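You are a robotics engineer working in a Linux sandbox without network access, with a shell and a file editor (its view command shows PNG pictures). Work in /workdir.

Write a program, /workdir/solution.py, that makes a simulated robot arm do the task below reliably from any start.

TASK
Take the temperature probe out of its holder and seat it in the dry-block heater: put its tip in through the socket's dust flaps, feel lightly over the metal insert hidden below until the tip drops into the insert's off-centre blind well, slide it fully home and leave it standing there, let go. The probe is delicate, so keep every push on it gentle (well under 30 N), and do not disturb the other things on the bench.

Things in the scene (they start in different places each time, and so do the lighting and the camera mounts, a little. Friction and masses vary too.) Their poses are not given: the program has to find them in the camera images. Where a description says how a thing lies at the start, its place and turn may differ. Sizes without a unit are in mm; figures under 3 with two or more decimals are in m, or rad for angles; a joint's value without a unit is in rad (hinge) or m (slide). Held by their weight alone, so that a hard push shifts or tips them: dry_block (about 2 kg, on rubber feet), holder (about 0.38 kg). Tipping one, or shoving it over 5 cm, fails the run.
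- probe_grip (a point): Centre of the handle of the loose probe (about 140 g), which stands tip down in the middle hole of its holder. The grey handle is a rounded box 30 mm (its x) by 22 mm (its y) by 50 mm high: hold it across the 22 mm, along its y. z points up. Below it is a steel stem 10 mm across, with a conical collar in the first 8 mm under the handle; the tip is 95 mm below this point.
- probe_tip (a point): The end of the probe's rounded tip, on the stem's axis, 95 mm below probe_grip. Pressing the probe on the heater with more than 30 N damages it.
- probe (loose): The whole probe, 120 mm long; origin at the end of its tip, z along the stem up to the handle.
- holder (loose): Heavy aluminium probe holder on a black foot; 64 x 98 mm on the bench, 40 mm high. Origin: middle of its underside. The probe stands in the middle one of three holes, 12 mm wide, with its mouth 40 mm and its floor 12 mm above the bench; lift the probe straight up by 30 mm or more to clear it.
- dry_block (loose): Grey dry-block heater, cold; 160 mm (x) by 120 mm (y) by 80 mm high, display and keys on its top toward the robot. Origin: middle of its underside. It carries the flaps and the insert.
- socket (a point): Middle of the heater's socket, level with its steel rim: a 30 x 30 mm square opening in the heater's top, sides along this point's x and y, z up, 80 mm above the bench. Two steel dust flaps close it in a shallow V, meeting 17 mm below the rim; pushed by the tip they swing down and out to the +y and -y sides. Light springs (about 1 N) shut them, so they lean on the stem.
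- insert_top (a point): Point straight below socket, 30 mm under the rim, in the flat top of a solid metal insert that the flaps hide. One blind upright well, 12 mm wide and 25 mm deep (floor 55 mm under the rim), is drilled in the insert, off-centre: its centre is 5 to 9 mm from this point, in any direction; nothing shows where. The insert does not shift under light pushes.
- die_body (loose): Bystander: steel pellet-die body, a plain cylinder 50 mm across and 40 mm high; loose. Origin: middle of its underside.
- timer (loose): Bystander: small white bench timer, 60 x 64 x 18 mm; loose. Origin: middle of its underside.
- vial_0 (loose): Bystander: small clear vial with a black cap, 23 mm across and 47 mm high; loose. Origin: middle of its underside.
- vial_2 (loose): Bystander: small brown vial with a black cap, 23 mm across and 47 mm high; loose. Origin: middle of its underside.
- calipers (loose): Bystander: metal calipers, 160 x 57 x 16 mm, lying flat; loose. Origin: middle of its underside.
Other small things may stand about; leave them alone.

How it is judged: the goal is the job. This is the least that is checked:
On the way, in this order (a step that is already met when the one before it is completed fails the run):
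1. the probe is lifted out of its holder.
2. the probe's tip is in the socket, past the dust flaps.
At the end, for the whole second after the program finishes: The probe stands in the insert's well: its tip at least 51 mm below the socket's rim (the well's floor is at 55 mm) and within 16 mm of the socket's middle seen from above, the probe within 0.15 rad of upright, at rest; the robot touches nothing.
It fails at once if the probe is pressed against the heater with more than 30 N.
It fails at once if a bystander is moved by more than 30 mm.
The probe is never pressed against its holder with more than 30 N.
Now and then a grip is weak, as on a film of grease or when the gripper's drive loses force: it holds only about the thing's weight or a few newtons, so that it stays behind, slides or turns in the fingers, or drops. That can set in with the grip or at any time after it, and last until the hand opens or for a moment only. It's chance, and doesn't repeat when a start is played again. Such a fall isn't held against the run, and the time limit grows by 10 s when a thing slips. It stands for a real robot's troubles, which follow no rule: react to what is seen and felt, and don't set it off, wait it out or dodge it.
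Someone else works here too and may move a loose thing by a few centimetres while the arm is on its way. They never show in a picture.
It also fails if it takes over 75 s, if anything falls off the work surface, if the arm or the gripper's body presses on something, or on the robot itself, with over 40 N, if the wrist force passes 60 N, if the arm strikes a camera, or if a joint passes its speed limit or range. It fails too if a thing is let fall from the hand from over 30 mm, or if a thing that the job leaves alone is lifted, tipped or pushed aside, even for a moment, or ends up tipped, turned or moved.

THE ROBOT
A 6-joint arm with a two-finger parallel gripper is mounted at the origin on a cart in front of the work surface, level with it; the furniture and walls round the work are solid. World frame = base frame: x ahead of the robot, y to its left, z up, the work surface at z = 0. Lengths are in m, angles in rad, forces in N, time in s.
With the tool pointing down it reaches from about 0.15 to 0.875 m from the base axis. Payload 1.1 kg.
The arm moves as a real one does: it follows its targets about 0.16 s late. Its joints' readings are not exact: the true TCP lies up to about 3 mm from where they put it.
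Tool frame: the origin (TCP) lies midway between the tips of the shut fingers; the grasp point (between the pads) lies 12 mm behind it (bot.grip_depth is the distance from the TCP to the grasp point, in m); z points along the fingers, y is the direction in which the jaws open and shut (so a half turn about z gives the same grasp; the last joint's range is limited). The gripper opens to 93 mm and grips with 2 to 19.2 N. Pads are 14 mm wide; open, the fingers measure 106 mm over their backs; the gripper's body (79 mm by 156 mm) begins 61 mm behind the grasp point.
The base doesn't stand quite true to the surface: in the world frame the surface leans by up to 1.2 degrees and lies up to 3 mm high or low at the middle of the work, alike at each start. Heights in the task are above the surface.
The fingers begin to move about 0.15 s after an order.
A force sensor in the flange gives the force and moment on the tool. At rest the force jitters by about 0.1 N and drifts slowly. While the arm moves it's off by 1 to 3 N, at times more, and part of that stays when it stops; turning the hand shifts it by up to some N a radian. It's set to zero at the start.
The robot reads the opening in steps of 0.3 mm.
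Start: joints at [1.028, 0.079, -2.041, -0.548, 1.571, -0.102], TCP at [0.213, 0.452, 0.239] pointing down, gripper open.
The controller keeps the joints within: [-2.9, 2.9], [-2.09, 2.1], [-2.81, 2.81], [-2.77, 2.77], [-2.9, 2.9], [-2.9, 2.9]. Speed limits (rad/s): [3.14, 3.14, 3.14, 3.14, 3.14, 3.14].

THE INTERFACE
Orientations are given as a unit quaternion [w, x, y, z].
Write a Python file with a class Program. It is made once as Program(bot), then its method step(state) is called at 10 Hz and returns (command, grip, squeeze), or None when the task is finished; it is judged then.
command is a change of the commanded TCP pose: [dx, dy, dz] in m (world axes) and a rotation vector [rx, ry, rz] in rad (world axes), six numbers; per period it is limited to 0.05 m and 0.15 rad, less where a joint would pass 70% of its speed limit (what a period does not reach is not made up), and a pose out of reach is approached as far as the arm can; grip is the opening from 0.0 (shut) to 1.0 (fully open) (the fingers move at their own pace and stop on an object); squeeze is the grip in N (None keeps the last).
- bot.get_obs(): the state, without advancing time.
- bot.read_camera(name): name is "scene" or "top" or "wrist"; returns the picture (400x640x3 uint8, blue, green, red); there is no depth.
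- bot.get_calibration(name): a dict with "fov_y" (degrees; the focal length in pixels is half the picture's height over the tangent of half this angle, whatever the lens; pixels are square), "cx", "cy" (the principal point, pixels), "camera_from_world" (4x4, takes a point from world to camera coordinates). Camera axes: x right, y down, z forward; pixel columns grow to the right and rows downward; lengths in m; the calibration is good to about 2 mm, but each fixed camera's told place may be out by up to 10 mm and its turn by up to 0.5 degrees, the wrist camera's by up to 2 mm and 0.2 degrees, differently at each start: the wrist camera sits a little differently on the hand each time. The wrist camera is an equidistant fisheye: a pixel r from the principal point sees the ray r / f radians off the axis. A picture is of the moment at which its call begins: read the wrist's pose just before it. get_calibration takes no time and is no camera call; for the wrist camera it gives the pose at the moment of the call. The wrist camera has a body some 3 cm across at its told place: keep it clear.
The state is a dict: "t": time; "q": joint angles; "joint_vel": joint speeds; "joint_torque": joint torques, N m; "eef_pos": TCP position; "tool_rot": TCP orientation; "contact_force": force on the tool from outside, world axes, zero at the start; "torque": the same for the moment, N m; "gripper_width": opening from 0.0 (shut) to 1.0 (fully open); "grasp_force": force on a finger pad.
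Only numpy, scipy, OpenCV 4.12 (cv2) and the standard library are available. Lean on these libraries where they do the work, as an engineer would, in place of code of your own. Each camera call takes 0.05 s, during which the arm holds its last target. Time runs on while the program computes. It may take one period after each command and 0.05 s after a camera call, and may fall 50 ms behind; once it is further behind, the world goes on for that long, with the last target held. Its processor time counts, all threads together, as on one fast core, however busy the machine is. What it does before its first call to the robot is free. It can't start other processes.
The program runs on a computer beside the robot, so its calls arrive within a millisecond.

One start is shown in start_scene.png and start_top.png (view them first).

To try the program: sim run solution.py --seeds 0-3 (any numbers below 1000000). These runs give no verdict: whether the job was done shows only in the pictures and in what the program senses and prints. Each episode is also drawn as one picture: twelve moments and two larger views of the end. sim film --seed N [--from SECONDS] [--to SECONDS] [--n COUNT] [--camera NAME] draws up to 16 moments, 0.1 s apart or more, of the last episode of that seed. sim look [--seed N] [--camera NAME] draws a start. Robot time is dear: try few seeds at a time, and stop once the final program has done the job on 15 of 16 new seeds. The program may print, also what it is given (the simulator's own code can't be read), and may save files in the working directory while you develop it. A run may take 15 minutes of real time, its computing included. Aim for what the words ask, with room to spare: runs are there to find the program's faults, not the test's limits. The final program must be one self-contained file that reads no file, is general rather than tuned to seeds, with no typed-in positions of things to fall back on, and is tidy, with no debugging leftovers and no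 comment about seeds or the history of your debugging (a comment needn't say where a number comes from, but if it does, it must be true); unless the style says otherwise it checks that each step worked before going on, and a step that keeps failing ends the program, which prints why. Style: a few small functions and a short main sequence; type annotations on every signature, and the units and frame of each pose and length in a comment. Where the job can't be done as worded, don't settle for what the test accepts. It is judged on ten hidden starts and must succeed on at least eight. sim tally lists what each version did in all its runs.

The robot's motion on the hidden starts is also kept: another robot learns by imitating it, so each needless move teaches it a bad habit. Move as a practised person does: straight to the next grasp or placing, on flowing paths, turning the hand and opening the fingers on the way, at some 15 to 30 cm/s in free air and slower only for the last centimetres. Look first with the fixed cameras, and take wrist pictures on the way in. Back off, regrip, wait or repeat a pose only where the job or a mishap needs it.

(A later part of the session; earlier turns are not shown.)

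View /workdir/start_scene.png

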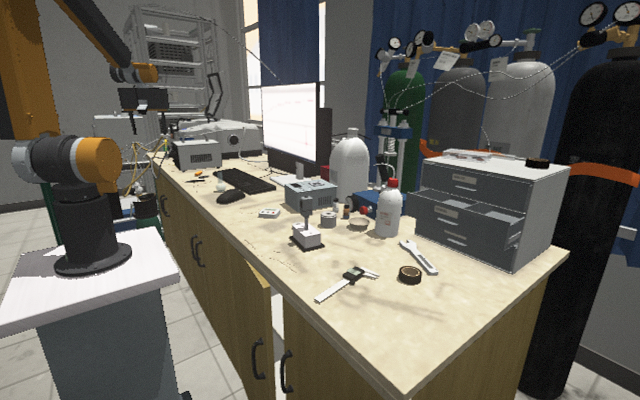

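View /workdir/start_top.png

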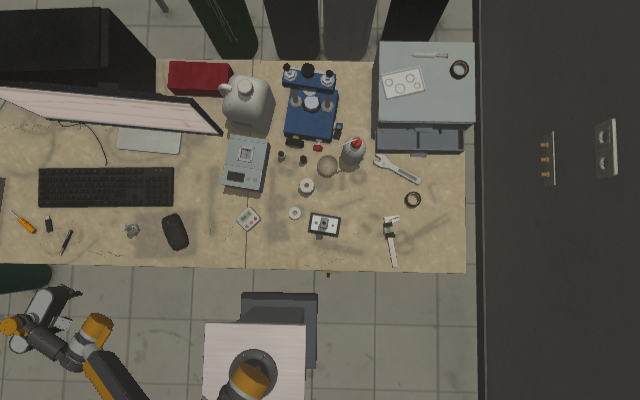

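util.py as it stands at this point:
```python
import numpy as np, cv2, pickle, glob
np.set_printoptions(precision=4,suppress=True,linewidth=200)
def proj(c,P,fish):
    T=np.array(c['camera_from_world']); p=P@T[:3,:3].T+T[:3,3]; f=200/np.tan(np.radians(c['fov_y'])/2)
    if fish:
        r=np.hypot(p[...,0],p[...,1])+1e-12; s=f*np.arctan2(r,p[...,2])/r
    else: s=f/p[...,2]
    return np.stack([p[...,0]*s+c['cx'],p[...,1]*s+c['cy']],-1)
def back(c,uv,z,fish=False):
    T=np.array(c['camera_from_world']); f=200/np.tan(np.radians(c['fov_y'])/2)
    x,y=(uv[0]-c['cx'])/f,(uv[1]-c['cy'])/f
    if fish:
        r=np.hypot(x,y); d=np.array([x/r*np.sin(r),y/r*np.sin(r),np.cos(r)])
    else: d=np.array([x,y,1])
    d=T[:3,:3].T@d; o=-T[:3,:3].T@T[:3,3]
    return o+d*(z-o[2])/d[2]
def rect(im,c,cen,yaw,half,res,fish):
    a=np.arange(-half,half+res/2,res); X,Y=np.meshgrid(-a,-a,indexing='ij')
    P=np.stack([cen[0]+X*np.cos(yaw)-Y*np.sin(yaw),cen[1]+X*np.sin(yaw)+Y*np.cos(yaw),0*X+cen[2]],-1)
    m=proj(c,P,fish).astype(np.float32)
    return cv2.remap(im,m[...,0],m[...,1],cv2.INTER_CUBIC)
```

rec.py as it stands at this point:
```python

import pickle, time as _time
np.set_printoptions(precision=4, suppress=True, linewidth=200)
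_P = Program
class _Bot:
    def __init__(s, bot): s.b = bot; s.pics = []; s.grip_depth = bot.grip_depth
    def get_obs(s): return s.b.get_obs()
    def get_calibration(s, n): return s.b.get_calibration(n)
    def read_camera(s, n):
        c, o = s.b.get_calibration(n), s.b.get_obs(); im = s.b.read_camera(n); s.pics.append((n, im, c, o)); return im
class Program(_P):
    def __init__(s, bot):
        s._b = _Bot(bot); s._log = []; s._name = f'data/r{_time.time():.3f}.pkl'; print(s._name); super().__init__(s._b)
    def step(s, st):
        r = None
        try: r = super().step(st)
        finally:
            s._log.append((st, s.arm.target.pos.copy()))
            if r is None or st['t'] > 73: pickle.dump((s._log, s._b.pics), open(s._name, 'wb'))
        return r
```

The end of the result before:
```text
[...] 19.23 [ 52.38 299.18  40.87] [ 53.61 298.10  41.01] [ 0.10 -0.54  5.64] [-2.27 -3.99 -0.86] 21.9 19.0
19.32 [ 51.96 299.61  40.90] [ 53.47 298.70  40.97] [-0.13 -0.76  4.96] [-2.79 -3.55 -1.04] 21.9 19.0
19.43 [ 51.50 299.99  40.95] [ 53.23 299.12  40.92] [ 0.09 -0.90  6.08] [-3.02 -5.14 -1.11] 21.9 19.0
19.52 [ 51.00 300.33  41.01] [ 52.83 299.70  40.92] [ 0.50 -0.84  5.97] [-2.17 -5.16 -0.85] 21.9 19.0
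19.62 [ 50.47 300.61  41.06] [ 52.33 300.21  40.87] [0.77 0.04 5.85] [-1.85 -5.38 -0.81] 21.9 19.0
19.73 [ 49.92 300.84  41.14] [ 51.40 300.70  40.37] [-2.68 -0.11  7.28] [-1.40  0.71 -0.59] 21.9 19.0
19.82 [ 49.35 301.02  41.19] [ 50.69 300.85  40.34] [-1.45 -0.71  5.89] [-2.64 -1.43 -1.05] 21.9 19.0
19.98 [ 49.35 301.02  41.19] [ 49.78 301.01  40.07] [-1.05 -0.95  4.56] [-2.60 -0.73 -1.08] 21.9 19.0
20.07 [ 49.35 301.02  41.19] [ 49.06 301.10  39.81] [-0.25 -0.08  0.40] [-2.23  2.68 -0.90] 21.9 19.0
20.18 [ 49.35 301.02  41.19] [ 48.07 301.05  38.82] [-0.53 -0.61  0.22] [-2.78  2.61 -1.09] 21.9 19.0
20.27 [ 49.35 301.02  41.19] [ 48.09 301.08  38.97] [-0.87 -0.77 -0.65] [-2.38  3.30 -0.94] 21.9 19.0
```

```bash
cd /workdir; cat > pics.py <<'E'
from util import *
import sys
log,pics=pickle.load(open(sys.argv[1] if sys.argv[1]!='-' else sorted(glob.glob('data/r*'))[-1],'rb'))
c=[]
for t in sys.argv[2:]:
    p=min(pics,key=lambda p:abs(p[3]['t']-float(t))); im=p[1].copy(); cv2.putText(im,f"{p[3]['t']:.2f}",(5,20),0,.7,(0,0,255),2); c.append(im)
while len(c)%3: c.append(c[0]*0)
cv2.imwrite('v.png',np.vstack([np.hstack(c[i:i+3]) for i in range(0,len(c),3)]))
E
python3 pics.py - 2.2 2.9 3.3 3.7 5.1 6.1 6.8 7.1 11.5
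```

View /workdir/v.png

View /workdir/pics/film_4_0.png

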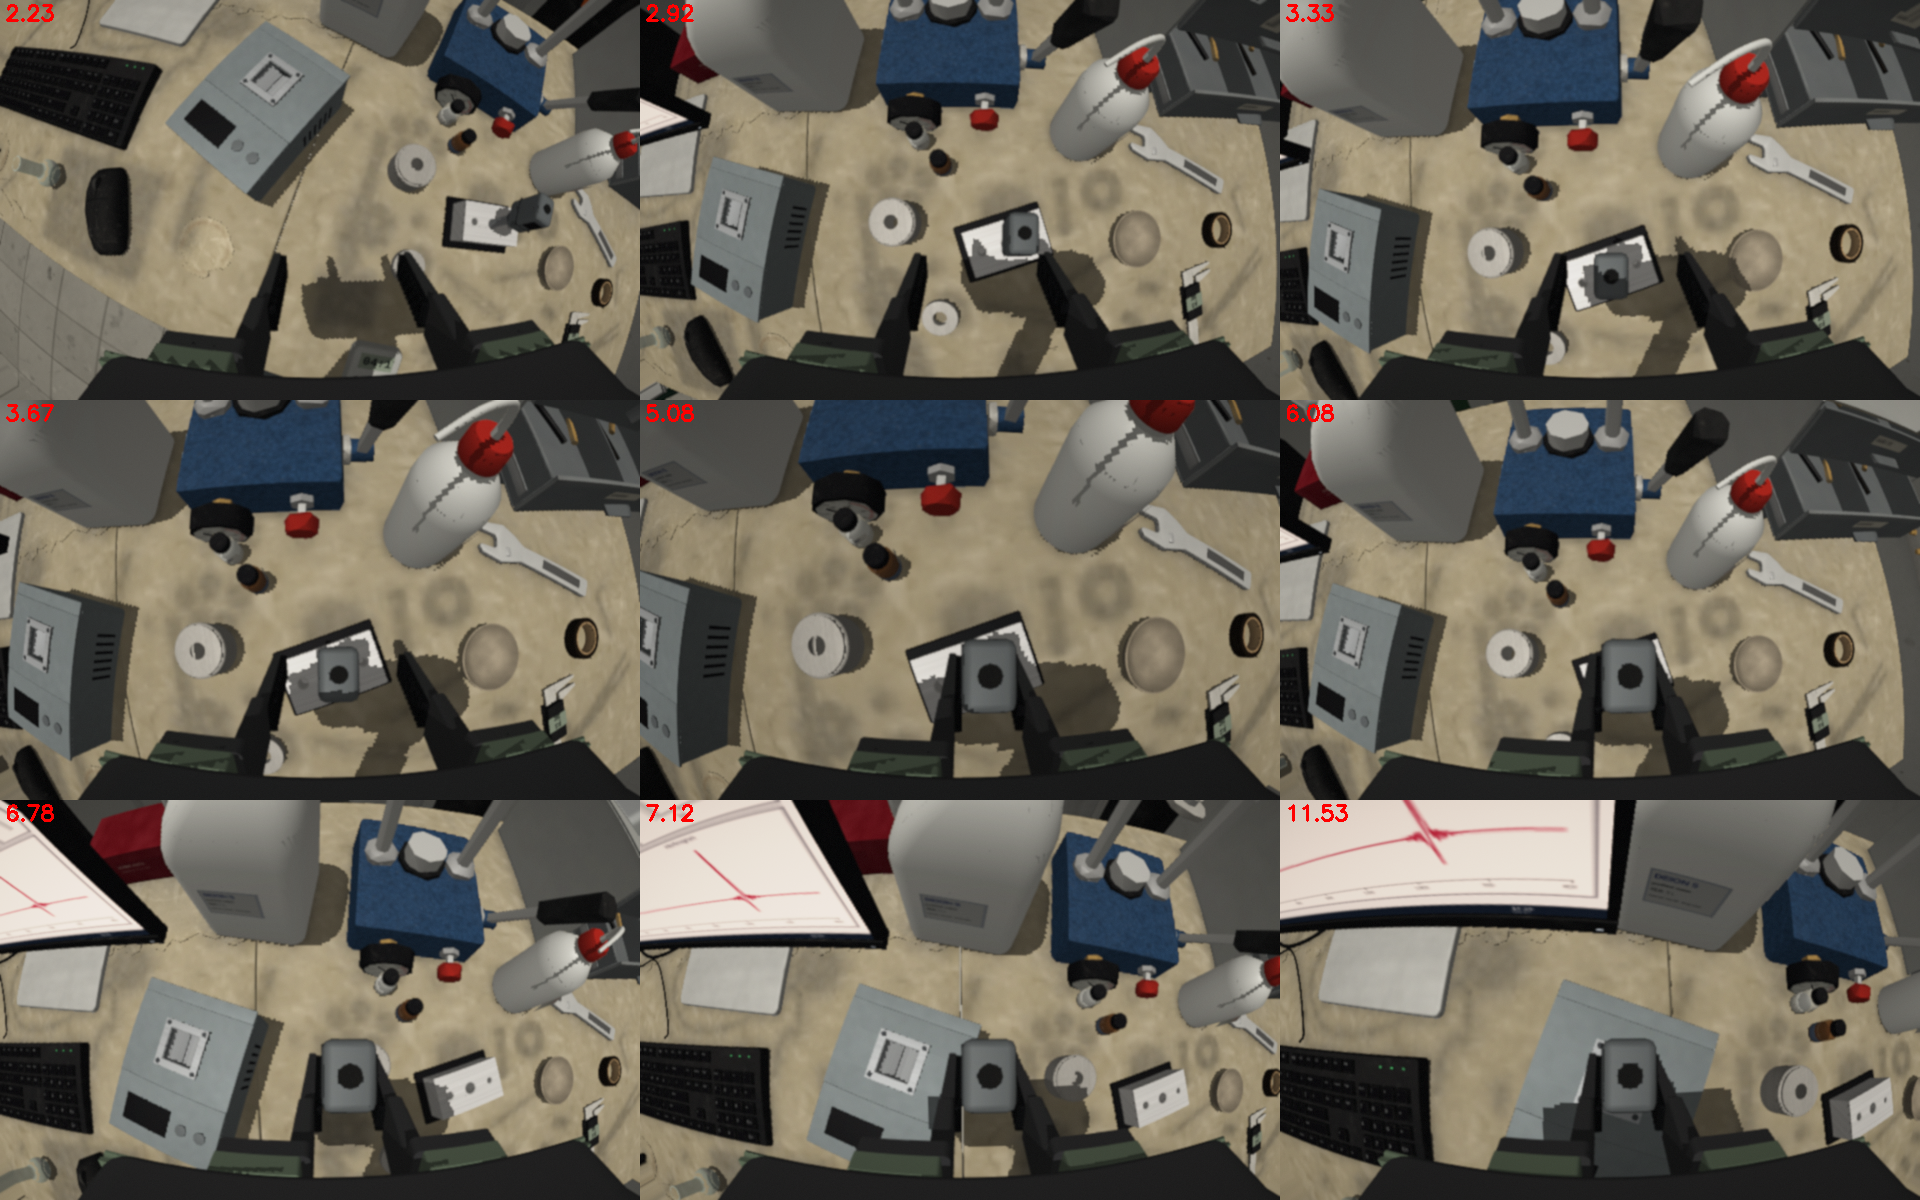

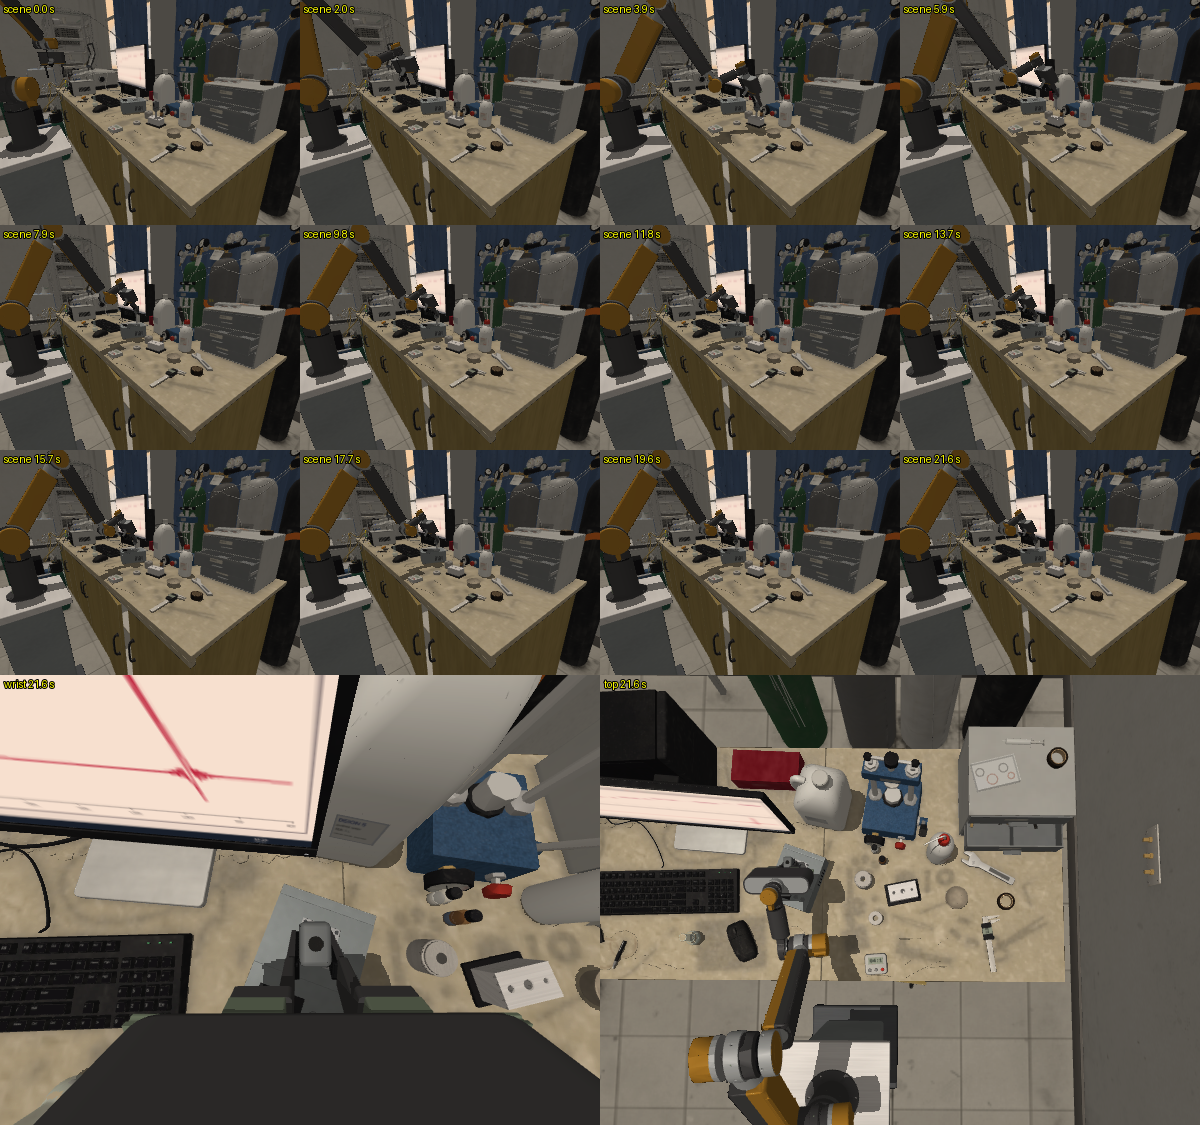

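```bash
cd /workdir; cat > solution.py <<'E'
"""Move the temperature probe from its holder into the hidden well of the dry-block heater.

Lengths are in m, angles in rad, forces in N. Poses and vectors are in the world frame unless a
comment names another one. The frames of the things:
  heater: origin in the middle of the socket at rim level, z up, the display toward -x;
  holder: origin in the mouth of the middle hole, z up, the row of holes along y;
  probe:  origin at the end of the tip, z along the stem, y across the handle's 22 mm.
"""
from __future__ import annotations

from collections import deque
from dataclasses import dataclass
from typing import Any, Callable, Generator, Iterator

import cv2
import numpy as np
from scipy.optimize import least_squares
from scipy.spatial.transform import Rotation

Array = np.ndarray
Order = tuple[Array, float, float]  # TCP change (m, rad; world axes), opening (0..1), squeeze (N)
Steps = Generator[Order, None, Any]

UP = np.array([0.0, 0.0, 1.0])
STILL = np.zeros(3)
PERIOD = 0.1  # s
STROKE = 0.093  # m, the gripper's full opening
SQUEEZE = 19.0  # N

PROBE_LENGTH = 0.120  # m
HANDLE_WIDTH = 0.022  # m, along the probe's y
HOLDER_HEIGHT = 0.040  # m above the bench
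HOLE_DEPTH = 0.028  # m below the holder's mouth
RIM_HEIGHT = 0.080  # m above the bench
INSERT_DEPTH = 0.030  # m below the rim
WELL_DEPTH = 0.025  # m below the insert's top

GRIP_HEIGHT = 0.088  # m above the tip, along the probe
LEAN = 0.5  # rad: the hand leans toward the robot, keeping its camera off the tall things behind the heater
APPROACH_OPENING = 0.058  # m
CARRY_HEIGHT = 0.025  # m, tip above the rim
FEEL_RADII = (0.0068, 0.0045, 0.009, 0.0068)  # m, laps of the tip round the socket's middle
FEEL_STEP = 0.0008  # m per period, along a lap
FEEL_FORCE = 3.5  # N
SEAT_FORCE = 6.0  # N
ATTEMPTS = 5


class Trouble(Exception):
    """A step did not work; the message says why."""


class Slip(Trouble):
    """The probe is still between the fingers, but it has moved there."""


# ---------------------------------------------------------------- geometry

@dataclass
class Pose:
    """A frame's origin (m) and orientation in its parent frame."""
    pos: Array
    rot: Rotation

    def __mul__(self, other: Pose) -> Pose:
        return Pose(self.apply(other.pos), self.rot * other.rot)

    def apply(self, points: Array) -> Array:
        return self.rot.apply(points) + self.pos

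    def inv(self) -> Pose:
        return Pose(-self.rot.inv().apply(self.pos), self.rot.inv())

    def shifted(self, offset: Array) -> Pose:
        """Moved by offset (m, parent's axes)."""
        return Pose(self.pos + offset, self.rot)

    def advanced(self, length: float) -> Pose:
        """Moved by length (m) along its own z."""
        return self.shifted(self.rot.apply(length * UP))

    @property
    def yaw(self) -> float:
        """Turn about the vertical (rad), read from the y axis."""
        y = self.rot.apply([0.0, 1.0, 0.0])
        return float(np.arctan2(-y[0], y[1]))


def upright(pos: Array, yaw: float) -> Pose:
    """The level frame at pos (m), turned by yaw (rad)."""
    return Pose(np.array(pos, float), Rotation.from_rotvec(yaw * UP))


def aimed(pose: Pose, axis: Array) -> Pose:
    """The pose tilted about its origin until its z lies along axis (parent's axes)."""
    return Pose(pose.pos, Rotation.align_vectors(axis, pose.rot.apply(UP))[0] * pose.rot)


def limited(vector: Array, size: float) -> Array:
    """The vector, shortened to size (same unit) if it is longer."""
    return vector * min(1.0, size / max(np.linalg.norm(vector), 1e-12))


def apart(a: Pose, b: Pose) -> float:
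    """Distance (m) between two origins, seen from above."""
    return float(np.linalg.norm((a.pos - b.pos)[:2]))


# ---------------------------------------------------------------- vision
# A model has one row per edge point: its place (m) and outward normal in the thing's frame,
# and a sign: 1 where the outside is brighter, -1 where it is darker, 0 where it may be either.

def box(centre: tuple[float, float, float], size: tuple[float, float], sign: int, step: float,
        corner: float = 0.002) -> Array:
    """Edge points about step apart on a level rectangle, short of its corners (all in m, thing's frame)."""
    rows = []
    for axis in (0, 1):
        half = size[1 - axis] / 2 - corner
        for along in np.linspace(-half, half, max(2, round(2 * half / step) + 1)):
            for side in (-1, 1):
                normal, tangent = side * np.eye(3)[axis], np.eye(3)[1 - axis]
                rows.append([*(centre + normal * size[axis] / 2 + tangent * along), *normal, sign])
    return np.array(rows)


def dark_disc(radius: float, count: int) -> Array:
    """Edge points of a dark level disc (radius in m) at the thing's origin."""
    turn = np.arange(count) * 2 * np.pi / count
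    normals = np.c_[np.cos(turn), np.sin(turn), np.zeros(count)]
    return np.c_[radius * normals, normals, np.ones(count)]


HEATER = np.vstack([box((-0.025, 0, 0), (0.160, 0.120), 0, 0.012),  # top
                    box((0, 0, 0), (0.046, 0.046), 0, 0.006),  # rim
                    box((0, 0, 0), (0.030, 0.030), 0, 0.008),  # opening
                    box((-0.075, 0.020, 0), (0.028, 0.052), 1, 0.006)])  # display
HOLDER = np.vstack([box((0, 0, -0.035), (0.064, 0.098), 1, 0.007),  # black foot
                    box((0, 0, 0), (0.048, 0.082), -1, 0.007)])  # bright top
HANDLE_TOP = np.vstack([dark_disc(0.00485, 24),  # origin in the middle of the top, the probe's axes
                        box((0, 0, -0.003), (0.0292, 0.0214), 0, 0.002, 0.004)])


class View:
    """A picture and the camera that took it."""

    def __init__(self, image: Array, calibration: dict[str, Any], fisheye: bool) -> None:
        self.image = image.astype(np.float32)
        self.from_world = np.asarray(calibration["camera_from_world"])
        self.focal = image.shape[0] / 2 / np.tan(np.radians(calibration["fov_y"]) / 2)  # pixels
        self.centre = np.array([calibration["cx"], calibration["cy"]])  # pixels
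        self.fisheye = fisheye

    def project(self, points: Array) -> Array:
        """Pixels of points (m, world)."""
        p = points @ self.from_world[:3, :3].T + self.from_world[:3, 3]
        off_axis = np.hypot(p[..., 0], p[..., 1]) + 1e-12
        scale = np.arctan2(off_axis, p[..., 2]) / off_axis if self.fisheye else 1 / p[..., 2]
        return self.centre + self.focal * scale[..., None] * p[..., :2]

    def sample(self, pixels: Array) -> Array:
        """Colours at a grid of pixels."""
        return cv2.remap(self.image, pixels.astype(np.float32), None, cv2.INTER_LINEAR,
                         borderMode=cv2.BORDER_REPLICATE)


def edge_maps(view: View, xs: Array, ys: Array, z: float) -> Array:
    """Edge evidence (0..1) on a level grid (m, world), indexed by sign, one of 24 normals, x and y."""
    plane = np.stack(np.broadcast_arrays(xs[:, None], ys[None, :], z), -1)
    shade = cv2.GaussianBlur(np.log(view.sample(view.project(plane)) + 12), (0, 0), 0.7)
    gx, gy = (cv2.Sobel(shade, cv2.CV_32F, *order, scale=1 / 8) for order in ((0, 1), (1, 0)))
    strongest = np.argmax(gx * gx + gy * gy, -1)[..., None]
    gx, gy = (np.take_along_axis(g, strongest, -1)[..., 0] for g in (gx, gy))
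    size = np.hypot(gx, gy) + 1e-6
    turns = (np.arange(24) * np.pi / 12).astype(np.float32)[:, None, None]
    along = np.maximum(np.cos(turns) * (gx / size) + np.sin(turns) * (gy / size), 0)
    rising = np.square(np.square(along)) * (size / (size + 0.04))
    falling = np.roll(rising, 12, 0)
    return np.stack([rising + falling, rising, falling])


def search(view: View, model: Array, guess: Pose, reach: float, turn: float, cell: float) -> tuple[Pose, float]:
    """Best level pose within reach (m) and turn (rad) of guess, on a grid of cell (m), and its score (0..1)."""
    radius = np.hypot(model[:, 0], model[:, 1]).max()
    margin, n, m = int(radius / cell) + 1, int(reach / cell), int(turn * radius / (2 * cell)) + 1
    xs, ys = (middle + cell * np.arange(-n - margin, n + margin + 1) for middle in guess.pos[:2])
    yaws = guess.yaw + np.linspace(-turn, turn, 2 * m + 1)
    heights, layers = np.unique(model[:, 2], return_inverse=True)
    maps = [edge_maps(view, xs, ys, guess.pos[2] + z) for z in heights]
    scores = np.zeros((len(yaws), 2 * n + 1, 2 * n + 1), np.float32)
    for score, yaw in zip(scores, yaws):
        cells = np.rint(upright(STILL, yaw).apply(model[:, :3]) / cell).astype(int) + margin
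        normals = np.rint((np.arctan2(model[:, 4], model[:, 3]) + yaw) * 12 / np.pi).astype(int) % 24
        for layer, sign, normal, (i, j, _) in zip(layers, model[:, 6].astype(int), normals, cells.tolist()):
            score += maps[layer][sign, normal, i:i + 2 * n + 1, j:j + 2 * n + 1]
    k, i, j = np.unravel_index(scores.argmax(), scores.shape)
    return upright([xs[i + margin], ys[j + margin], guess.pos[2]], yaws[k]), float(scores.max()) / len(model)


def snap_edges(view: View, model: Array, pose: Pose, width: float) -> tuple[Array, Array, Array]:
    """Picture edges within width (pixels) of the model's points: their pixels, normals, and which were found."""
    pixels = view.project(pose.apply(model[:, :3]))
    tangent = view.project(pose.apply(model[:, :3] + 1e-4 * np.cross(UP, model[:, 3:6]))) - pixels
    tangent /= np.linalg.norm(tangent, axis=1, keepdims=True)
    across = np.c_[-tangent[:, 1], tangent[:, 0]]
    steps = np.arange(-width - 1, width + 1.1, 0.5)
    strip = pixels[:, None] + steps[None, :, None] * across[:, None]
    profile = sum(view.sample(strip + side * tangent[:, None]) for side in (-1, 0, 1)) / 3
    slope = profile[:, 4:] - profile[:, :-4]
    strength = np.linalg.norm(slope, axis=2) * (slope.sum(2) * model[:, 6:] >= 0)
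    steps, rows = steps[2:-2], np.arange(len(model))
    peak = np.argmax(strength * np.exp(-0.5 * (steps / width) ** 2), 1).clip(1, len(steps) - 2)
    before, top, after = (strength[rows, peak + k] for k in (-1, 0, 1))
    shift = steps[peak] + 0.25 * ((after - before) / np.maximum(2 * top - before - after, 1e-3)).clip(-2, 2)
    found = (top > 6 + 0.05 * profile.mean((1, 2))) & (top > 0.9 * np.maximum(before, after))
    return pixels + shift[:, None] * across, across, found


def refine(view: View, model: Array, start: Pose, height_known: bool = False) -> tuple[Pose, float]:
    """Fit place and turn to the picture's edges; returns the pose and the share of edge points that agree."""
    def placed(change: Array) -> Pose:
        rise = 0.0 if height_known else change[2]
        return Pose(start.pos + [change[0], change[1], rise], start.rot * Rotation.from_rotvec(change[3] * UP))

    def misfit(change: Array) -> Array:
        gaps = np.sum((view.project(placed(change).apply(model[:, :3])) - edges) * across, 1)  # pixels
        return np.r_[gaps[found], change[2] / 0.01]

    change = np.zeros(4)  # x, y, z (m, world), turn about the thing's z (rad)
    for width in (4.0, 2.5, 2.0):
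        edges, across, found = snap_edges(view, model, placed(change), width)
        fit = least_squares(misfit, change, loss="cauchy", f_scale=width / 4,
                            x_scale=[1e-3, 1e-3, 1e-3, 0.02], max_nfev=6)
        change = fit.x
    return placed(change), float(np.sum(np.abs(fit.fun[:-1]) < 1.0)) / len(model)


def track(view: View, model: Array, last: Pose) -> Pose | None:
    """The heater's or holder's pose, allowing for its having been moved from last; None if it isn't seen well."""
    rough, score = search(view, model, last, 0.07, 0.45, 0.002)
    pose, agreement = refine(view, model, rough)
    return pose if score > 0.4 and agreement > 0.55 and abs(pose.pos[2] - last.pos[2]) < 0.015 else None


def find_standing(view: View, probe: Pose, pivot: float, reach: float) -> Pose | None:
    """The pose of a probe that leans about the point pivot (m) above its tip, its top within reach (m) of it."""
    hinge = probe.advanced(pivot).pos
    arm = PROBE_LENGTH - pivot
    top, score = search(view, HANDLE_TOP, upright(hinge + arm * UP, 0.0), reach, np.pi / 2, 0.0008)
    for _ in range(2):
        axis = top.pos - hinge
        axis[2] = np.sqrt(arm ** 2 - axis[:2] @ axis[:2])
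        top, agreement = refine(view, HANDLE_TOP, aimed(Pose(hinge + axis, top.rot), axis), height_known=True)
    return top.advanced(-PROBE_LENGTH) if score > 0.45 and agreement > 0.55 else None


# ---------------------------------------------------------------- the arm

class Arm:
    """The arm's readings and its commanded TCP pose. Its generators yield one order per period."""

    def __init__(self, bot: Any) -> None:
        self.bot = bot
        self.state = bot.get_obs()
        self.target = self.tcp
        self.velocity, self.spin = STILL, STILL  # m/s, rad/s
        self.opening = STROKE  # m, as ordered
        self.forces: deque[Array] = deque(maxlen=6)  # N, the latest readings
        self.since_view = 0  # periods
        hand = Rotation.from_euler("y", -LEAN) * Rotation.from_euler("x", np.pi)
        self.grasp = Pose(GRIP_HEIGHT * UP, hand).advanced(bot.grip_depth)  # TCP in the probe's frame

    @property
    def tcp(self) -> Pose:
        return Pose(np.array(self.state["eef_pos"]), Rotation.from_quat(np.roll(self.state["tool_rot"], -1)))

    @property
    def force(self) -> Array:
        """Force on the tool (N), with the sensor's offset."""
        return np.array(self.state["contact_force"])

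    @property
    def width(self) -> float:
        """Gap between the fingers (m)."""
        return self.state["gripper_width"] * STROKE

    def view(self, name: str = "wrist") -> View:
        self.state, self.since_view = self.bot.get_obs(), 0
        calibration = self.bot.get_calibration(name)
        return View(self.bot.read_camera(name), calibration, name == "wrist")

    def send(self, shift: Array, turn: Array = STILL) -> Steps:
        """Change the target by shift (m) and turn (rad) in one period."""
        self.target = Pose(self.target.pos + shift, Rotation.from_rotvec(turn) * self.target.rot)
        self.velocity, self.spin = shift / PERIOD, turn / PERIOD
        self.since_view += 1
        yield np.r_[shift, turn], self.opening / STROKE, SQUEEZE
        self.forces.append(self.force)

    def wait(self, periods: int) -> Steps:
        for _ in range(periods):
            yield from self.send(STILL)

    def move(self, goal: Callable[[], Pose], speed: float, look: Callable[[], None] | None = None,
             near: float = 0.0, pass_speed: float = 0.0) -> Steps:
        """Head for goal(), which look() may revise; flow on at pass_speed (m/s) once within near (m) of it."""
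        while True:
            if look and self.since_view >= 3:
                look()
            aim = goal()
            gap, turn = aim.pos - self.target.pos, (aim.rot * self.target.rot.inv()).as_rotvec()
            distance = np.linalg.norm(gap)
            if distance < near or (distance < 3e-4 and np.linalg.norm(turn) < 0.005):
                return
            pace = min(speed, np.sqrt(pass_speed ** 2 + 0.8 * max(distance - near, 0.001)))
            velocity = self.velocity + limited(limited(gap / PERIOD, pace) - self.velocity, 0.08)
            share = min(1.0, 1.3 * pace * PERIOD / max(distance - near, 1e-6))
            spin = self.spin + limited(limited(turn * share / PERIOD, 1.0) - self.spin, 0.4)
            yield from self.send(velocity * PERIOD, spin * PERIOD)


# ---------------------------------------------------------------- what is known of the bench

class Bench:
    """The poses of heater, holder and probe, kept up to date from pictures."""

    def __init__(self, arm: Arm) -> None:
        self.arm = arm
        view = arm.view("top")
        middle = np.array([0.55, -0.05, 0.0])  # m, of the arm's working area
        self.heater, heater_score = search(view, HEATER, upright(middle + RIM_HEIGHT * UP, 0.0), 0.36, 1.2, 0.003)
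        self.holder, holder_score = search(view, HOLDER, upright(middle + HOLDER_HEIGHT * UP, 0.0), 0.36, 1.6, 0.003)
        if min(heater_score, holder_score) < 0.4:
            raise Trouble("the top camera does not show both the heater and the holder")
        self.loose = self.holder.advanced(-HOLE_DEPTH)  # the probe while it isn't held
        self.seen = False  # whether the wrist camera has confirmed self.loose
        self.held: Pose | None = None  # the probe in the TCP's frame
        self.gripped = self.loose  # self.held as it was when the fingers closed

    @property
    def probe(self) -> Pose:
        return self.arm.tcp * self.held if self.held else self.loose

    @property
    def depth(self) -> float:
        """How far the tip is below the socket's rim (m)."""
        return float(self.heater.pos[2] - self.probe.pos[2])

    def in_socket(self) -> bool:
        return self.depth > 0 and apart(self.probe, self.heater) < 0.025

    def in_holder(self) -> bool:
        return self.probe.pos[2] < self.holder.pos[2] and apart(self.probe, self.holder) < 0.02

    def hand_at(self, offset: Array) -> Pose:
        """TCP pose that has the held probe upright with its tip at offset (m, heater's frame)."""
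        return upright(self.heater.apply(offset), 0.0) * self.held.inv()

    def look_at_probe(self) -> None:
        """Find the loose probe where it was left: in the socket or in the holder."""
        if apart(self.arm.tcp, self.loose) > 0.25:
            return
        view = self.arm.view()
        self.heater = track(view, HEATER, self.heater) or self.heater
        if self.in_socket():
            probe = find_standing(view, self.loose, 0.0, 0.06)
        else:
            holder = track(view, HOLDER, self.holder)
            if holder and apart(holder, self.holder) > 0.008:
                self.loose, self.seen = holder.advanced(-HOLE_DEPTH), False
            self.holder = holder or self.holder
            probe = find_standing(view, self.holder.advanced(-HOLE_DEPTH), 0.0165, 0.015)
        if probe:
            self.loose, self.seen = probe, True

    def handle_in_hand(self, view: View, probe: Pose) -> Pose | None:
        """The handle's top, looked for round where it would be for this pose of the probe."""
        expected = probe.advanced(PROBE_LENGTH)
        top, agreement = refine(view, HANDLE_TOP, expected)
        for rise in (0.0, -0.012, 0.012, -0.024):
            if agreement > 0.7:
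                break
            rough, _ = search(view, HANDLE_TOP, expected.shifted(rise * UP), 0.02, 0.05, 0.0008)
            top, agreement = refine(view, HANDLE_TOP, Pose(rough.pos, expected.rot))
        return top if agreement > 0.7 else None

    def set_held(self, top: Pose, on_axis: Array) -> None:
        """Place the probe in the hand from its handle's top and another point (m, world) of its axis."""
        tcp = self.arm.tcp
        axis = tcp.rot.inv().apply(top.pos - on_axis) * [1, 0, 1]  # the pads keep it square to the TCP's y
        self.held = aimed(Pose(tcp.inv().apply(top.pos), self.arm.grasp.rot.inv()), axis).advanced(-PROBE_LENGTH)

    def look_at_grip(self) -> View:
        """Follow the probe as it slides or turns between the pads."""
        view = self.arm.view()
        if self.arm.width < HANDLE_WIDTH - 0.004:
            self.loose, self.held = self.probe, None
            raise Trouble("the probe has left the fingers")
        probe = self.probe
        top = self.handle_in_hand(view, probe)
        if top:
            x, _, z = probe.inv().apply(top.pos) - PROBE_LENGTH * UP  # m, probe's frame
            if abs(x) > 0.0008 or abs(z) > 0.003:
                pinch = self.gripped.inv().apply(-self.arm.bot.grip_depth * UP)[2]  # m above the tip
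                self.set_held(top, (self.arm.tcp * self.gripped).advanced(pinch).pos)
        return view

    def slipped(self) -> float:
        """How far the tip has moved in the hand since the fingers closed (m)."""
        return float(np.linalg.norm(self.held.pos - self.gripped.pos))

    def watch_lift(self) -> None:
        self.look_at_grip()
        if self.slipped() > 0.006 and (self.in_holder() or self.in_socket()):
            raise Slip("the probe slides in the fingers as it is lifted")

    def watch_carry(self) -> None:
        view = self.look_at_grip()
        self.heater = track(view, HEATER, self.heater) or self.heater

    def watch_contact(self) -> None:
        before = self.held
        self.look_at_grip()
        if self.held is not before and self.slipped() > 0.003:
            raise Slip("the probe gives way in the fingers")


# ---------------------------------------------------------------- the steps of the job

def close_on_handle(arm: Arm, bench: Bench) -> Steps:
    """Shut the fingers on the loose probe and measure how it sits in them."""
    arm.opening = 0.0
    yield from arm.wait(3)
    for _ in range(6):
        before = arm.width
        yield from arm.wait(1)
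        if abs(arm.width - before) < 0.001:
            break
    top = bench.handle_in_hand(arm.view(), bench.loose)
    if abs(arm.width - HANDLE_WIDTH) > 0.003 or not top:
        raise Trouble("the fingers did not close on the handle")
    bench.set_held(top, bench.loose.pos)
    bench.gripped = bench.held


def pick(arm: Arm, bench: Bench) -> Steps:
    """Come down along the standing probe's axis and grip its handle."""
    def above(height: float) -> Callable[[], Pose]:
        return lambda: bench.loose.advanced(height) * arm.grasp

    def look_closely() -> None:
        bench.look_at_probe()
        if apart(bench.loose, aimed_at) > 0.01:
            raise Trouble("the probe moved under the hand")

    arm.opening, bench.seen = APPROACH_OPENING, False
    yield from arm.move(above(0.09), 0.3, bench.look_at_probe, 0.03, 0.15)
    yield from arm.move(above(0.055), 0.15, bench.look_at_probe, 0.008, 0.1)
    if not bench.seen:
        raise Trouble("the wrist camera does not find the probe")
    aimed_at = bench.loose
    yield from arm.move(above(0.0), 0.1, look_closely)
    yield from arm.wait(1)
    yield from close_on_handle(arm, bench)


def carry(arm: Arm, bench: Bench) -> Steps:
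    """Lift the probe out along its axis and bring its tip over the socket."""
    lifted = bench.probe.advanced(CARRY_HEIGHT + bench.depth + 0.005)
    yield from arm.move(lambda: Pose(lifted.pos + lifted.rot.apply(bench.gripped.inv().pos), arm.target.rot),
                        0.16, bench.watch_lift, 0.035, 0.16)
    yield from arm.move(lambda: bench.hand_at(CARRY_HEIGHT * UP), 0.25, bench.watch_carry, 0.008, 0.06)


class Touch:
    """Force control of the tip inside the socket."""

    def __init__(self, arm: Arm, bench: Bench) -> None:
        self.arm, self.bench = arm, bench
        self.rest = np.median(arm.forces, 0)  # N, the reading with only the flaps on the stem
        self.last_push = 0.0  # N

    @property
    def force(self) -> Array:
        """Force of the insert on the tip (N)."""
        return self.arm.force - self.rest

    def press(self, wanted: float, sideways: Array, free_step: float = 0.0) -> Steps:
        """One period of pressing with wanted (N) while moving sideways (m); sinks free_step (m) more if untouched."""
        push = self.force[2]
        rise = 1.2e-4 * (push - self.last_push) + 3e-5 * (push - wanted) - (free_step if push < 2.0 else 0.0)
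        self.last_push = push
        if np.linalg.norm(self.force) > 18.0:
            raise Trouble("the probe meets too much resistance")
        yield from self.arm.send(np.array([sideways[0], sideways[1], rise]))
        if self.arm.since_view >= 5:
            self.bench.watch_contact()

    def give_way(self) -> Array:
        """A step (m) that eases the sideways force on the tip."""
        side = self.force * [1, 1, 0]
        return limited(1.5e-4 * (side - limited(side, 0.7)), 4e-4)


def laps() -> Iterator[Array]:
    """Points (m, heater's frame) of the tip's path over the insert, one per period."""
    angle, radius = 0.0, FEEL_RADII[0]
    while angle < 2 * np.pi * len(FEEL_RADII):
        yield radius * np.array([np.cos(angle), np.sin(angle), 0.0])
        radius += np.clip(FEEL_RADII[int(angle / (2 * np.pi))] - radius, -FEEL_STEP / 2, FEEL_STEP / 2)
        angle += FEEL_STEP / radius


def slide_home(touch: Touch, surface: float) -> Steps:
    """Let the tip sink as far as it will; True if that is the well's floor, given the insert's depth (m) as felt."""
    arm, bench = touch.arm, touch.bench
    sunk: deque[float] = deque(maxlen=10)  # m below the insert's top, in the latest periods
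    while True:
        sunk.append(bench.depth - surface)
        ordered = sunk[-1] + arm.tcp.pos[2] - arm.target.pos[2]  # m below the insert's top
        at_floor = sunk[-1] > WELL_DEPTH - 0.004 and touch.force[2] > 2.5 and sunk[-1] - sunk[-2] < 3e-4
        if at_floor or sunk[-1] > WELL_DEPTH + 0.006:
            bench.watch_contact()
            return True
        if len(sunk) == sunk.maxlen and sunk[-1] - sunk[0] < 3e-4:
            return False
        clear = sunk[-1] > 0.004 and ordered < WELL_DEPTH - 0.004
        yield from touch.press(SEAT_FORCE, touch.give_way(), 0.002 if clear else 0.0004)


def seat(arm: Arm, bench: Bench) -> Steps:
    """Go through the flaps, feel round the insert until the tip dips, and slide it home."""
    landing = next(laps()) - (INSERT_DEPTH - 0.006) * UP  # m, heater's frame
    yield from arm.move(lambda: bench.hand_at(landing), 0.06, bench.watch_carry)
    touch = Touch(arm, bench)
    while touch.force[2] < 2.0:
        if bench.depth > INSERT_DEPTH + 0.006:
            if (yield from slide_home(touch, INSERT_DEPTH)):
                return
            break
        yield from touch.press(FEEL_FORCE, STILL, 0.0004)
    depths: deque[float] = deque(maxlen=10)  # m below the rim, in the latest periods
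    for point in laps():
        depths.append(bench.depth)
        dipped = depths[-1] > min(depths) + 0.0005
        caught = np.linalg.norm(touch.force[:2]) > 5.0
        if (dipped or caught) and len(depths) > 3:
            if (yield from slide_home(touch, min(depths))):
                return
            depths.clear()
        gap = (bench.hand_at(point).pos - arm.target.pos) * [1, 1, 0]
        yield from touch.press(FEEL_FORCE, limited(gap, 1.5 * FEEL_STEP))
    raise Trouble("the tip found no well")


def let_go(arm: Arm, bench: Bench) -> Steps:
    """Open the fingers, draw the hand up clear of the handle, and see that the probe stands in the well."""
    bench.loose, bench.held = bench.probe, None
    arm.opening = APPROACH_OPENING
    yield from arm.send(0.001 * UP)
    yield from arm.wait(2)
    clear = arm.target.shifted(0.07 * UP)
    yield from arm.move(lambda: clear, 0.15)
    probe = find_standing(arm.view(), bench.loose, 0.0, 0.025)
    if not probe or probe.rot.apply(UP)[2] < np.cos(0.2):
        raise Trouble("the probe does not stand upright in the well")


def regrip(arm: Arm, bench: Bench) -> Steps:
    """With the tip in the socket, take a fresh hold before the probe can topple, and ease the tip off the insert."""
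    bench.loose, bench.held = bench.probe, None
    arm.opening = HANDLE_WIDTH + 0.008
    yield from arm.wait(2)
    yield from close_on_handle(arm, bench)
    eased = arm.target.shifted(0.008 * UP)
    yield from arm.move(lambda: eased, 0.05, bench.watch_lift)


def back_off(arm: Arm, bench: Bench) -> Steps:
    """Set the probe down if it is in the holder, open the fingers and rise clear of it."""
    if bench.held and bench.in_holder():
        down = arm.target.shifted(bench.holder.advanced(0.003 - HOLE_DEPTH).pos - (arm.target * bench.held).pos)
        yield from arm.move(lambda: down, 0.08)
    bench.loose, bench.held = bench.probe, None
    arm.opening = APPROACH_OPENING
    yield from arm.wait(3)
    clear = arm.target.shifted(max(0.0, bench.loose.pos[2] + GRIP_HEIGHT + 0.06 - arm.target.pos[2]) * UP)
    yield from arm.move(lambda: clear, 0.15, None, 0.01, 0.05)


def job(arm: Arm) -> Steps:
    """The main sequence; after a mishap it goes on from wherever the probe then is."""
    bench = Bench(arm)
    trouble = None
    for _ in range(ATTEMPTS):
        try:
            if isinstance(trouble, Slip) and bench.in_socket():
                yield from regrip(arm, bench)
            elif trouble and (not bench.held or bench.in_holder()):
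                yield from back_off(arm, bench)
            if not bench.held:
                yield from pick(arm, bench)
            if not bench.in_socket():
                yield from carry(arm, bench)
            yield from seat(arm, bench)
            yield from let_go(arm, bench)
            print("The probe is seated.")
            return
        except Trouble as error:
            trouble = error
            print(f"At {arm.state['t']:.1f} s: {trouble}.")
    raise Trouble(f"{ATTEMPTS} attempts failed, the last because {trouble}")


class Program:
    def __init__(self, bot: Any) -> None:
        cv2.setNumThreads(1)
        self.arm = Arm(bot)
        self.steps = job(self.arm)

    def step(self, state: dict[str, Any]) -> Order | None:
        self.arm.state = state
        try:
            return next(self.steps, None)
        except Trouble as trouble:
            print(f"Stopping: {trouble}.")
            return None
E
cat > rec.py <<'E'

import pickle, time as _time
np.set_printoptions(precision=4, suppress=True, linewidth=200)
_P = Program
_T = [0]; _EV = []
def _wrap(name):
    f = globals()[name]
    def g(*a, **k):
        r = f(*a, **k); m = a[1]
        n = next((k for k in ('HEATER','HOLDER','HANDLE_TOP') if globals()[k] is m), 'other')
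        _EV.append((_T[0], name, n, r[0].pos, r[0].yaw, r[1])); return r
    globals()[name] = g
_wrap('search'); _wrap('refine')
_B = Bench.__init__; _BB = []
def _bi(s, arm): _BB.append(s); _B(s, arm)
Bench.__init__ = _bi
def _steps(name):
    f = globals()[name]
    def g(*a, **k):
        t0 = _now(); r = yield from f(*a, **k); b = _BB[-1]
        print(f'  {name} {t0:.1f}-{_now():.1f} {r} tip', b.heater.inv().apply(b.probe.pos).round(4) * 1e3, 'slip', round(b.slipped() * 1e3, 1) if b.held else None); return r
    globals()[name] = g
def _now(): return _BB[-1].arm.state['t']
for _n in ('pick', 'carry', 'slide_home', 'seat', 'regrip', 'back_off'): _steps(_n)
class _Bot:
    def __init__(s, bot): s.b = bot; s.pics = []; s.grip_depth = bot.grip_depth
    def get_obs(s): return s.b.get_obs()
    def get_calibration(s, n): return s.b.get_calibration(n)
    def read_camera(s, n):
        c, o = s.b.get_calibration(n), s.b.get_obs(); _T[0] = o['t']; im = s.b.read_camera(n); s.pics.append((n, im, c, o)); return im
class Program(_P):
    def __init__(s, bot):
        s._b = _Bot(bot); s._log = []; s._name = f'data/r{_time.time():.3f}.pkl'; print(s._name); _EV.clear(); super().__init__(s._b)
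    def step(s, st):
        r = None
        try: r = super().step(st)
        finally:
            s._log.append((st, s.arm.target.pos.copy()))
            if r is None or len(s._log) % 50 == 0:
                if r is None or st['t'] > 65: pickle.dump((s._log, s._b.pics), open(s._name, 'wb')); pickle.dump(_EV, open(s._name.replace('/r', '/v'), 'wb'))
            if r is None: print('heater', _BB[-1].heater.pos, 'holder', _BB[-1].holder.pos)
        return r
E
cat > ev.py <<'E'
from util import *
import sys
for e in pickle.load(open(sys.argv[1].replace('/r','/v'),'rb')):
    if len(sys.argv)<3 or e[2] in sys.argv[2:]: print(f'{e[0]:.2f}',e[1],e[2],e[3],f'{e[4]:.3f} {e[5]:.2f}')
E
cat solution.py rec.py > dev.py; sim run dev.py --seeds 0-3
```

```text
seed 0: ran (18.07 s, 0.17 s of it while the program computed)
  peaks (forces smoothed over 0.04 s; joint_speed as a share of its limit): {'wrist_N': 5.74, 'joint_speed': 0.26}
  printed:
    data/r1799214226.113.pkl
      pick 0.0-5.4 None tip [  40.9 -289.2  -70.9] slip 0.0
      carry 5.4-7.8 None tip [  3.5 -15.4  26.4] slip 0.0
      slide_home 12.0-13.0 False tip [ -0.9   6.8 -30.2] slip 0.0
      slide_home 13.4-15.8 True tip [ -3.4   4.5 -54.6] slip 0.0
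      seat 7.8-15.8 None tip [ -3.4   4.5 -54.6] slip 0.0
    The probe is seated.
    heater [0.6297 0.099  0.0783] holder [ 0.5762 -0.1902  0.0372]
seed 1: ran (20.75 s, 0.15 s of it while the program computed)
  peaks (forces smoothed over 0.04 s; joint_speed as a share of its limit): {'wrist_N': 5.47, 'joint_speed': 0.29}
  printed:
    data/r1799214225.988.pkl
      pick 0.0-5.0 None tip [-189.  -324.9  -73.5] slip 0.0
      carry 5.0-7.6 None tip [ -9.6 -17.   26.2] slip 0.0
      slide_home 14.7-18.4 True tip [  2.6  -5.  -55.3] slip 0.0
      seat 7.6-18.4 None tip [  2.6  -5.  -55.3] slip 0.0
    The probe is seated.
    heater [0.5756 0.041  0.0783] holder [ 0.5022 -0.3296  0.0318]
seed 2: ran (31.98 s, 0.18 s of it while the program computed)
  peaks (forces smoothed over 0.04 s; joint_speed as a share of its limit): {'wrist_N': 9.78, 'joint_speed': 0.3}; upsets: ['dry_block was moved 19 mm at 7.5 s']
  printed:
    data/r1799214225.985.pkl
      pick 0.0-5.0 None tip [ 135.3 -360.4  -70.8] slip 0.0
      carry 5.0-7.8 None tip [  7.9 -17.   27.6] slip 0.0
      slide_home 11.1-12.6 False tip [  9.1   4.7 -30. ] slip 3.0
      slide_home 13.2-14.2 False tip [  7.6   4.7 -30.2] slip 3.0
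    At 14.9 s: the probe gives way in the fingers.
      regrip 14.9-15.8 None tip [  7.9   8.4 -26.8] slip 0.0
    At 19.8 s: the probe gives way in the fingers.
      regrip 19.8-20.7 None tip [  2.7   5.4 -31.3] slip 0.0
      slide_home 23.2-24.2 False tip [  7.6   3.2 -31.6] slip 0.0
      slide_home 26.1-27.1 False tip [  2.1   3.3 -31.3] slip 2.4
      slide_home 27.5-28.6 False tip [  0.2   2.5 -31.7] slip 2.4
    At 29.0 s: the probe gives way in the fingers.
    At 29.8 s: the fingers did not close on the handle.
      back_off 29.8-30.6 None tip [  2.    2.8 -31.5] slip None
    At 30.6 s: the wrist camera does not find the probe.
    Stopping: 5 attempts failed, the last because the wrist camera does not find the probe.
    heater [0.573  0.0951 0.0762] holder [ 0.5861 -0.2832  0.035 ]
seed 3: ran (20.26 s, 0.21 s of it while the program computed)
  peaks (forces smoothed over 0.04 s; joint_speed as a share of its limit): {'wrist_N': 7.6, 'joint_speed': 0.27}; upsets: ['dry_block was moved 25 mm at 1.9 s']
  printed:
    data/r1799214225.983.pkl
      pick 0.0-4.8 None tip [-144.6 -246.7  -73.9] slip 0.0
      carry 4.8-7.1 None tip [ -6.3 -15.   26.4] slip 0.0
      slide_home 15.2-18.0 True tip [  6.7  -3.7 -55.5] slip 0.0
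      seat 7.1-18.0 None tip [  6.7  -3.7 -55.5] slip 0.0
    The probe is seated.
    heater [0.5889 0.0515 0.0788] holder [ 0.4635 -0.21    0.0346]
seed 0 drawn, picture: /workdir/pics/film_8_0.png
seed 1 drawn, picture: /workdir/pics/film_8_1.png
seed 2 drawn, picture: /workdir/pics/film_8_2.png
seed 3 drawn, picture: /workdir/pics/film_8_3.png
4 run
```

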